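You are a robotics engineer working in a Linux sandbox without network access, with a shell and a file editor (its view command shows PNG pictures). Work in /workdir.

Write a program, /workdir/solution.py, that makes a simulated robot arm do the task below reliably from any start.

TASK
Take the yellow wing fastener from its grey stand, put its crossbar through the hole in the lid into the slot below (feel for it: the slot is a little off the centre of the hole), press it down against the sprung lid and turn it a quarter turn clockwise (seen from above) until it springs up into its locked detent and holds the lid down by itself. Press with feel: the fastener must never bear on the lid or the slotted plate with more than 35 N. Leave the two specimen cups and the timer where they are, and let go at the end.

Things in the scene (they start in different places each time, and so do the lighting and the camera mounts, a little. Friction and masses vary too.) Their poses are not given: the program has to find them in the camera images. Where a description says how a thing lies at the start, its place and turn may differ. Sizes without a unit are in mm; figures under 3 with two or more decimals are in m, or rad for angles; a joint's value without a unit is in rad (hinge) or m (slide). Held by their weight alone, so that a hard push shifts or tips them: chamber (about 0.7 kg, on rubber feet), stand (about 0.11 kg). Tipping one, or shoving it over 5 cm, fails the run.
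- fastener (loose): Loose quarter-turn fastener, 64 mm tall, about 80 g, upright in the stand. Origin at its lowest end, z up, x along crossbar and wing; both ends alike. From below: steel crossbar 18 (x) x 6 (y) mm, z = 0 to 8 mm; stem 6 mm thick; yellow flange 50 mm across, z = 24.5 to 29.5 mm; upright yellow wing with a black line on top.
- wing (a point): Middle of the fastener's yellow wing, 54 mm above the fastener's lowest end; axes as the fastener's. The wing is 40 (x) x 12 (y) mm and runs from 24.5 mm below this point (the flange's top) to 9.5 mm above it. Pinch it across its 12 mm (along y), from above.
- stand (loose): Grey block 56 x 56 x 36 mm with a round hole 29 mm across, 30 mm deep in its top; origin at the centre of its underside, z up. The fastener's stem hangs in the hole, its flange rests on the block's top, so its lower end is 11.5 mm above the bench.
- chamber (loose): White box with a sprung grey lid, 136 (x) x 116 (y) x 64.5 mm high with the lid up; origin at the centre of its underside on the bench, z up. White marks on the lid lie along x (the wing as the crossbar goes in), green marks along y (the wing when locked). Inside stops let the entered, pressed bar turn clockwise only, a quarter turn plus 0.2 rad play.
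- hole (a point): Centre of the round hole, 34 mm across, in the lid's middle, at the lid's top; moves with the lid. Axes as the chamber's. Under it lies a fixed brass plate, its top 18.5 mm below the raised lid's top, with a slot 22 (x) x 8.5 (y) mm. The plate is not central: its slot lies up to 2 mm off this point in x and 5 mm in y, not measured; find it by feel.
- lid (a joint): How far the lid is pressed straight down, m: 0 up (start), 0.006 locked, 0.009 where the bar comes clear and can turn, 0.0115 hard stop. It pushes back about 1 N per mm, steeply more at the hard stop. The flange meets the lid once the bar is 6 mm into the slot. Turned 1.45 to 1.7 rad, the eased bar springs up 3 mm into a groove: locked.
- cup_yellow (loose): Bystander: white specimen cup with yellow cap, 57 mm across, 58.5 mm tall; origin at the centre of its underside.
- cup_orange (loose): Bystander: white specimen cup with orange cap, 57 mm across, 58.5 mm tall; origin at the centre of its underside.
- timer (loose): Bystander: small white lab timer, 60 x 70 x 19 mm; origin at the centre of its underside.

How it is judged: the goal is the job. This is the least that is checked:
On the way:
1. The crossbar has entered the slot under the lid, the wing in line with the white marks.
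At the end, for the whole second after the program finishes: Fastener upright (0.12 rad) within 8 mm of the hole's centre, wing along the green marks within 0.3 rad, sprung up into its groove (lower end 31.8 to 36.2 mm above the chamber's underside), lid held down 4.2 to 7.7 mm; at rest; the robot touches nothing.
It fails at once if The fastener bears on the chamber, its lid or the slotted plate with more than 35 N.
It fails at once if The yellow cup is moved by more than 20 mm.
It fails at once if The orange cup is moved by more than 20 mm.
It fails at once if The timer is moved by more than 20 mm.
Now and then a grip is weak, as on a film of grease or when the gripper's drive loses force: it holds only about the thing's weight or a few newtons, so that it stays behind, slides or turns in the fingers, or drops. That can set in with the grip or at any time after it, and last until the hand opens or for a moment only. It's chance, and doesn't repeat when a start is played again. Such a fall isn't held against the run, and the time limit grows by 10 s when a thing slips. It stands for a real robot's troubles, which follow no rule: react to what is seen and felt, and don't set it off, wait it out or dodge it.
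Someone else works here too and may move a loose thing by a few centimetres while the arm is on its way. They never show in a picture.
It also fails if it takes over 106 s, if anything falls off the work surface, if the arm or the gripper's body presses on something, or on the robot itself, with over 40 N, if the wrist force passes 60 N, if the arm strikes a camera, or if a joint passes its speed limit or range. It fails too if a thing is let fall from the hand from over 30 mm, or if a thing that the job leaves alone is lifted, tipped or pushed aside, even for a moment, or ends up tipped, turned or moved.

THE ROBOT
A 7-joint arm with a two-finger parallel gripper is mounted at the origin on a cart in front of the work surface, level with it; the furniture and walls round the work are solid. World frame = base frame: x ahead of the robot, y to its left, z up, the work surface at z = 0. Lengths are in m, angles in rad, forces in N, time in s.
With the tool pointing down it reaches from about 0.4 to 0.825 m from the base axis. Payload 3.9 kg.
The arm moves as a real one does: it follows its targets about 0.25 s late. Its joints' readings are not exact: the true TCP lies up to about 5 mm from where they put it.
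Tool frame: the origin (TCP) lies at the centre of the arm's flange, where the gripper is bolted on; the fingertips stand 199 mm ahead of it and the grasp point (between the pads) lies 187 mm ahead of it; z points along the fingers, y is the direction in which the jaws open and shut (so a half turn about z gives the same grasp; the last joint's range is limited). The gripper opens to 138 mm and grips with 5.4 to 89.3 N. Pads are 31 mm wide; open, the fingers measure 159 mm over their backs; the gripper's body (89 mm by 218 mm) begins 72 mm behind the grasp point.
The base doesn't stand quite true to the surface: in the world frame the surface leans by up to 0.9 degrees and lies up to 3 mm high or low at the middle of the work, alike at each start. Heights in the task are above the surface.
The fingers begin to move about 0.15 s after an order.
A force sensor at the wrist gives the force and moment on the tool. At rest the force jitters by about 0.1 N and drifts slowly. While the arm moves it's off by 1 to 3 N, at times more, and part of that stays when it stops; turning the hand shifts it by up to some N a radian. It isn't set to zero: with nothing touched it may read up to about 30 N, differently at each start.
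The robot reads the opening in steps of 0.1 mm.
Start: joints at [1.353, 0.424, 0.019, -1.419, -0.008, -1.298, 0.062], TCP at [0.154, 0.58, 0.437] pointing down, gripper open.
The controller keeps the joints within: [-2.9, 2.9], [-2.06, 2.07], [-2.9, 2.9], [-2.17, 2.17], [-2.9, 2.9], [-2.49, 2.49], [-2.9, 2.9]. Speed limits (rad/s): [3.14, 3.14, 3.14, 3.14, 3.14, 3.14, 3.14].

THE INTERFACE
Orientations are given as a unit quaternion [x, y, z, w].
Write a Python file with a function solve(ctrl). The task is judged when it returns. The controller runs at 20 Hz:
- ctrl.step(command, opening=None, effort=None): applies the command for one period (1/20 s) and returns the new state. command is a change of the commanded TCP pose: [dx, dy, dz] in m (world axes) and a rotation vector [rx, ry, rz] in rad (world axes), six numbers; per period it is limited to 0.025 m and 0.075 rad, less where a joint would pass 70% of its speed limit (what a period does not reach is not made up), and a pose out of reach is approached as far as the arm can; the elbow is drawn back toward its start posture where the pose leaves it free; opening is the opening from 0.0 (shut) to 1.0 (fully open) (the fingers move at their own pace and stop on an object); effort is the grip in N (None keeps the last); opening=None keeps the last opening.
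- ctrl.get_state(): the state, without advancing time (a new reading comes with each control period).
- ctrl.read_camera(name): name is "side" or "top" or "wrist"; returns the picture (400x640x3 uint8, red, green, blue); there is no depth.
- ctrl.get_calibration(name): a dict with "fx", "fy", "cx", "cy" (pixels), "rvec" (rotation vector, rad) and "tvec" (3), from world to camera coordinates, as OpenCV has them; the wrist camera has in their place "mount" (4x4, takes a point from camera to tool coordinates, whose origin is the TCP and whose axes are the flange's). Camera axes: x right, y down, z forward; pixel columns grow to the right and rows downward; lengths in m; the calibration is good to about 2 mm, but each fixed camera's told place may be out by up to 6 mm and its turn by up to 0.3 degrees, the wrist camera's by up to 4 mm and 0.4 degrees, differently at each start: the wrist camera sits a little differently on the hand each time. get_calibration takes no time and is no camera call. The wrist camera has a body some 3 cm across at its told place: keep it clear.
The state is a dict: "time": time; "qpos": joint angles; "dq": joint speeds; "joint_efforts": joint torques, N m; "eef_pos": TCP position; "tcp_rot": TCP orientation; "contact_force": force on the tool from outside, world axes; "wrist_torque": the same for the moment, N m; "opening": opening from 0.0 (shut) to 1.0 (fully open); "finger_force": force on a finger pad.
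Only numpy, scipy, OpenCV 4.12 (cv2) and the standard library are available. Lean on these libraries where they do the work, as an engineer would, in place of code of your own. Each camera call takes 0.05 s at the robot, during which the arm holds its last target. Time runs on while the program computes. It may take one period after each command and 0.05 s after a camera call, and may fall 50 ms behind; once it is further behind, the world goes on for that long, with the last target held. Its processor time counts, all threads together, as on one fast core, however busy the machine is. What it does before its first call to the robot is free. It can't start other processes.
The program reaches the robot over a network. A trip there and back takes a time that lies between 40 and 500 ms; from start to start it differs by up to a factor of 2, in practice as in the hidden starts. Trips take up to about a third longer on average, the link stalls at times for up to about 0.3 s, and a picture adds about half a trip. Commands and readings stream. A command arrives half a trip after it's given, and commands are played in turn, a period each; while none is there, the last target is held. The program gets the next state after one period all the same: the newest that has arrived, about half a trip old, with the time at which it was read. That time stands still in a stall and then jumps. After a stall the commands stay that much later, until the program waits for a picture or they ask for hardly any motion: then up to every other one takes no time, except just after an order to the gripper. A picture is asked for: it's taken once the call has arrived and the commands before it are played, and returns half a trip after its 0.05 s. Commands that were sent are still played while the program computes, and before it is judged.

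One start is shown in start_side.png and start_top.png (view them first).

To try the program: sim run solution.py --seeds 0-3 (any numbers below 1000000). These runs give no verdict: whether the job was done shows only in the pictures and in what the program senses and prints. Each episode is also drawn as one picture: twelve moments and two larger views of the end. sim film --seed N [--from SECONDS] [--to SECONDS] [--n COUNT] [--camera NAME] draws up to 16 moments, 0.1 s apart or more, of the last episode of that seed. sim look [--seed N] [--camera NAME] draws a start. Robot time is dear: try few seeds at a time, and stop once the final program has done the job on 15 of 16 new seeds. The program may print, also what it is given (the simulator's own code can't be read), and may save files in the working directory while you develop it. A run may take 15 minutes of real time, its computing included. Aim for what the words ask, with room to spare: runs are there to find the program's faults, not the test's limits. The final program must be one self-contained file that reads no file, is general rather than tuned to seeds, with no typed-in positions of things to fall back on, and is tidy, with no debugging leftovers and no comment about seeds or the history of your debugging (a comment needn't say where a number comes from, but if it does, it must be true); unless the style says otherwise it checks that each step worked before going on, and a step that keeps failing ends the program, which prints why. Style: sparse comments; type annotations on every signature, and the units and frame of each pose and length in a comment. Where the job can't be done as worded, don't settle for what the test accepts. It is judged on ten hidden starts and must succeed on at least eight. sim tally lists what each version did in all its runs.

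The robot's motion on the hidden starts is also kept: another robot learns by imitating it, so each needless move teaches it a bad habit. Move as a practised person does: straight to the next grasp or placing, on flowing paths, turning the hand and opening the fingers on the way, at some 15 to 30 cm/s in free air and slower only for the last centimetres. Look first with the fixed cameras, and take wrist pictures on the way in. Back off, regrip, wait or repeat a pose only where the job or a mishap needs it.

View /workdir/start_side.png

View /workdir/start_top.png

```bash
cd /workdir; ls -la; sim --help; sim run --help; sim look --help; sim film --help; nproc; python3 -c "import cv2,scipy,numpy;print(cv2.__version__,scipy.__version__,numpy.__version__)"; pip list 2>/dev/null
```

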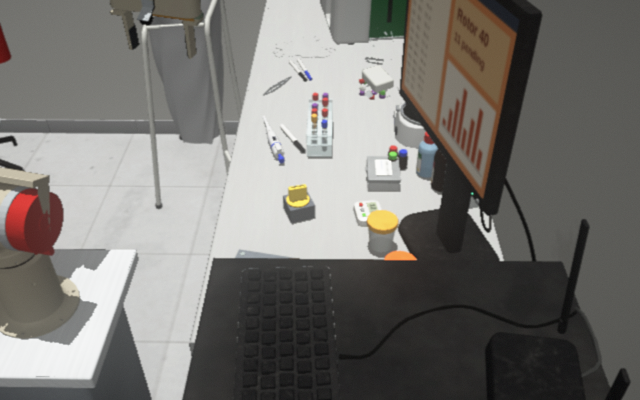

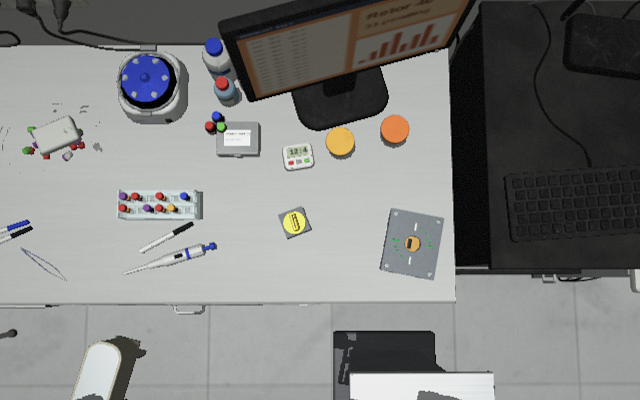

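```text
total 688
drwxr-xr-x  3 agent agent   4096 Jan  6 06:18 .
drwxr-xr-x 23 root  root    4096 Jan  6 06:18 ..
drwxr-xr-x  2 agent agent   4096 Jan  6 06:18 pics
-rw-r--r--  1 agent agent 320769 Jan  1  1970 start_side.png
-rw-r--r--  1 agent agent 365602 Jan  1  1970 start_top.png
usage: sim [-h] {run,look,film,tally} ...

positional arguments:
  {run,look,film,tally}

options:
  -h, --help            show this help message and exit
usage: sim run [-h] [--seeds SEEDS] [--film] program

positional arguments:
  program

options:
  -h, --help     show this help message and exit
  --seeds SEEDS
  --film
usage: sim look [-h] [--seed SEED] [--camera CAMERA]

options:
  -h, --help       show this help message and exit
  --seed SEED
  --camera CAMERA
usage: sim film [-h] [--seed SEED] [--from START] [--to STOP] [--n N]
                [--camera CAMERA]

options:
  -h, --help       show this help message and exit
  --seed SEED
  --from START
  --to STOP
  --n N
  --camera CAMERA
4
4.12.0 1.16.1 2.3.5
```

```bash
cd /workdir; for s in 1 2 3; do sim look --seed $s --camera top; done; sim look --seed 1 --camera wrist; sim look --seed 1 --camera side; ls pics; sim tally
```

```text
picture: /workdir/pics/look_1.png
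picture: /workdir/pics/look_2.png
picture: /workdir/pics/look_3.png
picture: /workdir/pics/look_4.png
picture: /workdir/pics/look_5.png
look_1.png
look_2.png
look_3.png
look_4.png
look_5.png
no runs yet
```

View /workdir/pics/look_1.png

View /workdir/pics/look_2.png

View /workdir/pics/look_3.png

View /workdir/pics/look_4.png

View /workdir/pics/look_5.png

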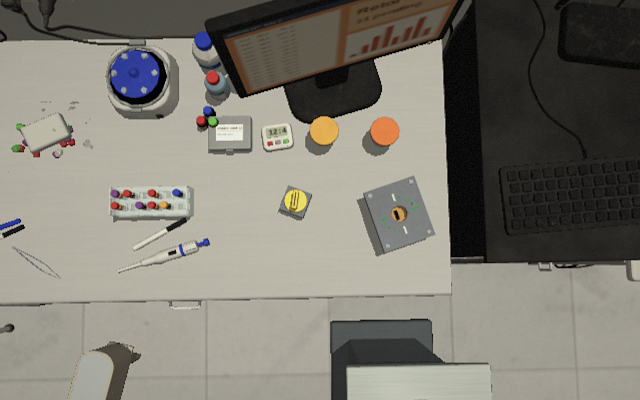

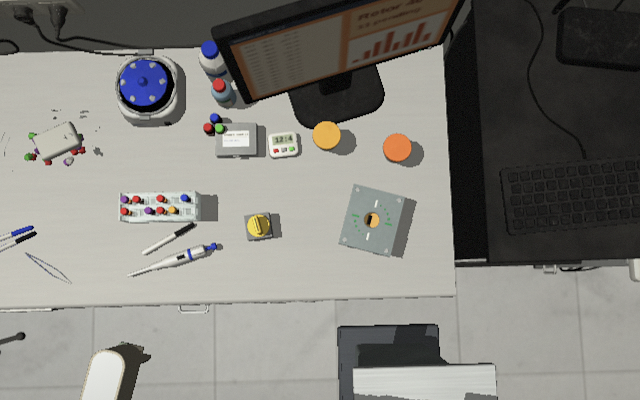

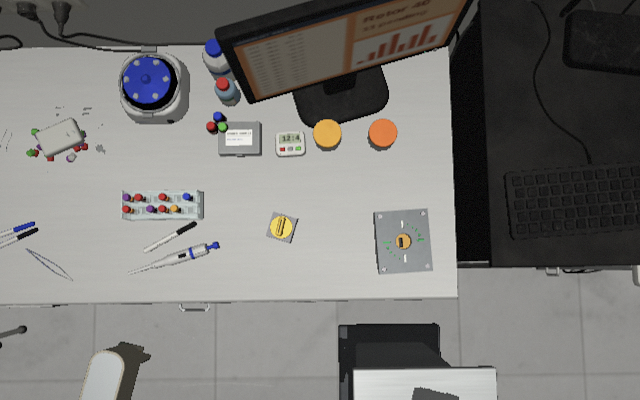

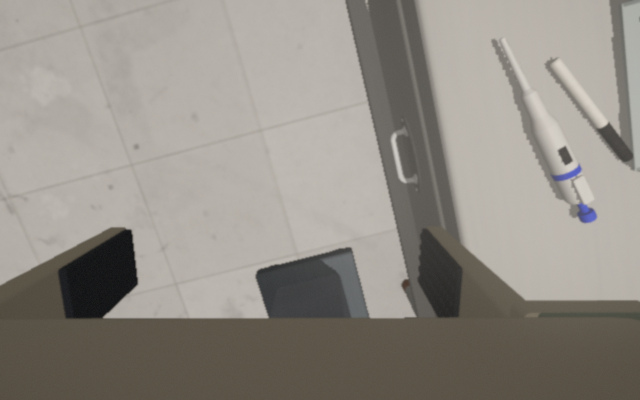

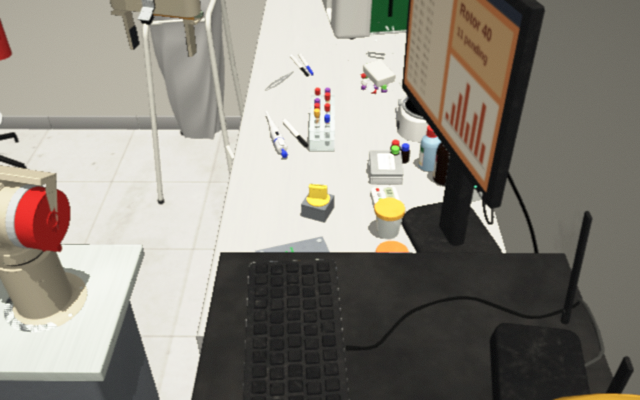

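```bash
cd /workdir; mkdir -p dev; cat > dev/p0.py <<'E'
import numpy as np, cv2, pickle, time
def solve(ctrl):
    s=ctrl.get_state(); print(s)
    d={}
    for n in ("top","side","wrist"):
        c=ctrl.get_calibration(n); print(n,c)
        im=ctrl.read_camera(n); d[n]=(c,im); print(ctrl.get_state()['time'])
    for i in range(10):
        s=ctrl.step([0]*6); print(s['time'],s['contact_force'],s['wrist_torque'])
    d['s']=s
    pickle.dump(d,open('/workdir/dev/p0_%d.pkl'%int(time.time()),'wb'))
E
sim run dev/p0.py --seeds 0; ls dev pics
```

```text
seed 0: ran (2.63 s)
  peaks (forces smoothed over 0.04 s; joint_speed as a share of its limit): {'wrist_N': 1.1, 'joint_speed': 0.01}
  printed:
    {'time': 0.0, 'qpos': array([ 1.3575382 ,  0.4336381 ,  0.02643406, -1.420487  , -0.00294802,
           -1.2969299 ,  0.05924431]), 'dq': array([-0.0003472 , -0.01017633, -0.00196748,  0.01371949,  0.00188202,
            0.0041424 ,  0.00853034]), 'joint_efforts': array([ -0.99776097, -27.74015823,  -1.10111112,  19.3162975 ,
            -0.97526804,  -0.034815  ,   0.06097393]), 'eef_pos': array([0.14787671, 0.58363217, 0.43076787]), 'tcp_rot': array([ 7.89011918e-01,  6.14346281e-01, -6.23208741e-03, -3.26134198e-05]), 'contact_force': array([  7.15203386,  13.69398292, -22.93408908]), 'wrist_torque': array([ 0.35858711, -0.44253549, -0.15481424]), 'finger_force': 0.0, 'opening': 1.0000436109899693}
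    top {'fx': 609.2219111596279, 'fy': 609.2219111596279, 'cx': 323.680348084065, 'cy': 197.00344909673072, 'rvec': array([ 2.16999942, -2.16227455,  0.14534767]), 'tvec': array([0.22473841, 0.55393494, 1.32271928])}
    0.1833
    side {'fx': 638.9242775494127, 'fy': 638.9242775494127, 'cx': 322.2426850481895, 'cy': 213.4349171152125, 'rvec': array([ 2.26257046, -0.02511193, -0.02381298]), 'tvec': array([-0.52414248,  0.19876032,  1.201955  ])}
    0.4417
    wrist {'fx': 387.8000286647022, 'fy': 387.8000286647022, 'cx': 321.80241485545594, 'cy': 200.5941155420228, 'mount': array([[-2.29687035e-04, -9.73355439e-01, -2.29301410e-01,
             6.80433531e-02],
           [ 9.99999963e-01, -1.90462375e-04, -1.93193045e-04,
             1.94032850e-02],
           [ 1.44372209e-04, -2.29301446e-01,  9.73355447e-01,
             1.93660352e-02],
           [ 0.00000000e+00,  0.00000000e+00,  0.00000000e+00,
             1.00000000e+00]])}
    0.6833
    0.7167 [  7.58754162  13.07759864 -23.2875435 ] [ 0.32041971 -0.50690391 -0.1376069 ]
    0.775 [  7.62744929  13.17495163 -23.3936527 ] [ 0.31335087 -0.521393   -0.13322465]
    0.825 [  7.84175464  13.20305519 -23.26789061] [ 0.30195889 -0.54235744 -0.14411197]
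    0.8667 [  7.76837441  13.17625913 -23.31927129] [ 0.32237058 -0.50523269 -0.14579928]
    0.925 [  7.906906    13.20696702 -23.50784224] [ 0.33401046 -0.52328297 -0.14686345]
    0.975 [  8.00792791  13.16109368 -23.28423953] [ 0.31218875 -0.52919732 -0.14665402]
    1.025 [  8.20510055  13.43755989 -23.37044794] [ 0.32977129 -0.51445755 -0.14695433]
    1.0833 [  8.01040114  13.28423014 -23.28603103] [ 0.33108457 -0.52194277 -0.1494139 ]
    1.125 [  8.08020925  13.29138917 -23.25132931] [ 0.32763071 -0.54257194 -0.15664941]
    1.1667 [  7.97729859  13.25971435 -23.42816576] [ 0.32090666 -0.52353274 -0.13002298]
seed 0 drawn, picture: /workdir/pics/film_1_0.png
1 run
dev:
p0.py
p0_1799216386.pkl

pics:
film_1_0.png
look_1.png
look_2.png
look_3.png
look_4.png
look_5.png
```

View /workdir/pics/film_1_0.png

```bash
cd /workdir; cat > dev/a.py <<'E'
import pickle,glob,cv2,numpy as np
from scipy.spatial.transform import Rotation as R
d=pickle.load(open(glob.glob('dev/p0_*.pkl')[0],'rb'))
for n in('top','side'):
    c,im=d[n]; Rm=R.from_rotvec(c['rvec']).as_matrix(); print(n,-Rm.T@c['tvec'],Rm[2])
c,im=d['top']
def bp(u,v,z):
    Rm=R.from_rotvec(c['rvec']).as_matrix(); o=-Rm.T@c['tvec']; r=Rm.T@[(u-c['cx'])/c['fx'],(v-c['cy'])/c['fy'],1]; return o+r*(z-o[2])/r[2]
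for n,p in dict(f=(294,222,.06),ch=(412,243,.0645),cy=(340,141,.058),co=(395,128,.058),mon=(250,100,.15),mon2=(250,100,.45),desk=(485,200,.2),deskb=(455,200,0)).items(): print(n,bp(*p))
print(R.from_quat(d['s']['tcp_rot']).as_matrix())
cv2.imwrite('dev/z.png',cv2.resize(im[180:300,260:460,::-1],None,fx=6,fy=6,interpolation=cv2.INTER_CUBIC))
E
python3 dev/a.py
```

View /workdir/dev/z.png

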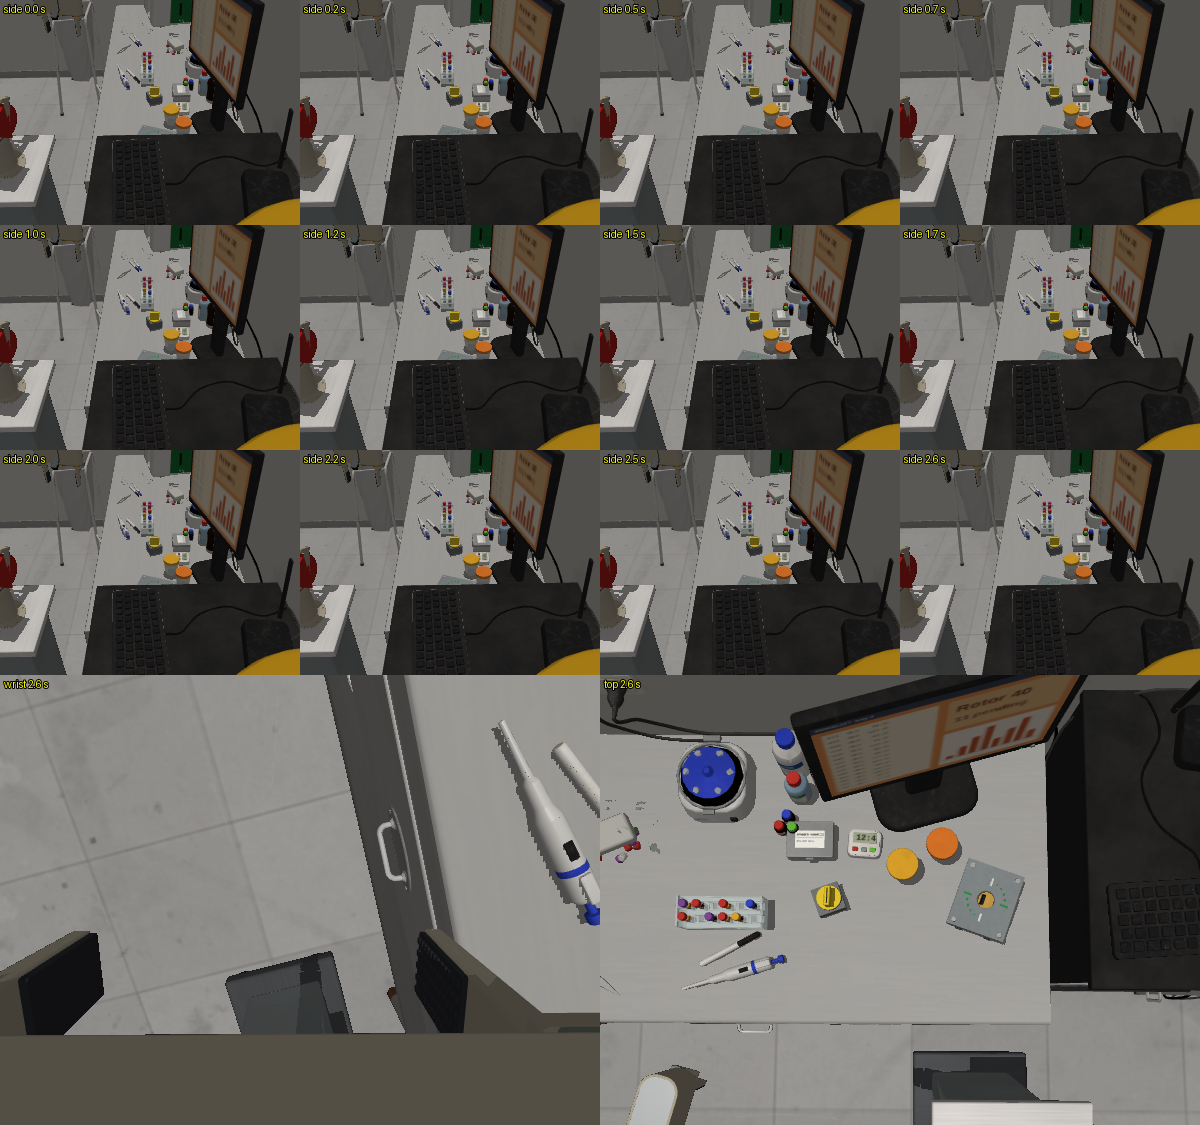

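```text
top [0.39110098 0.24551981 1.37611686] [ 0.1196362  -0.01388669 -0.99272068]
side [ 0.53961249 -0.80405281  0.90622529] [-0.00869212  0.7700479  -0.63792685]
f [0.494944   0.29119463 0.06      ]
ch [0.45023568 0.0366756  0.0645    ]
cy [0.6744764  0.19143404 0.058     ]
co [0.70448784 0.0696234  0.058     ]
mon [0.73978726 0.38095525 0.15      ]
mon2 [0.65447248 0.3478176  0.45      ]
desk [ 0.52834528 -0.08570791  0.2       ]
deskb [ 0.55138429 -0.07333162  0.        ]
[[ 0.24532795  0.96939442 -0.00941573]
 [ 0.96940069 -0.24539402 -0.00663876]
 [-0.00874614 -0.00749894 -0.99993363]]
```

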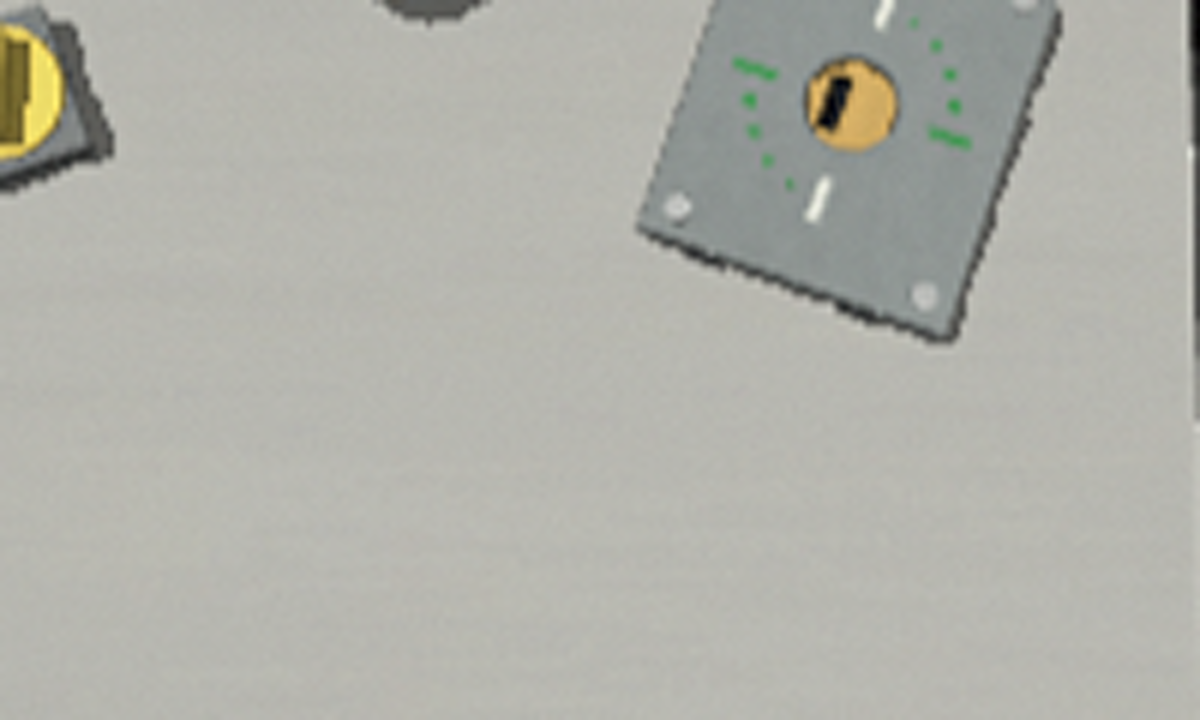

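```bash
cd /workdir; cat > dev/a.py <<'E'
import pickle,glob,cv2,numpy as np
d=pickle.load(open(glob.glob('dev/p0_*.pkl')[0],'rb'))
g=lambda im:(255*(im[...,::-1]/255.)**0.6).astype('u1')
cv2.imwrite('dev/z.png',cv2.resize(np.vstack([g(d['top'][1]),g(d['side'][1])]),None,fx=2,fy=2,interpolation=cv2.INTER_CUBIC))
E
python3 dev/a.py
```

View /workdir/dev/z.png

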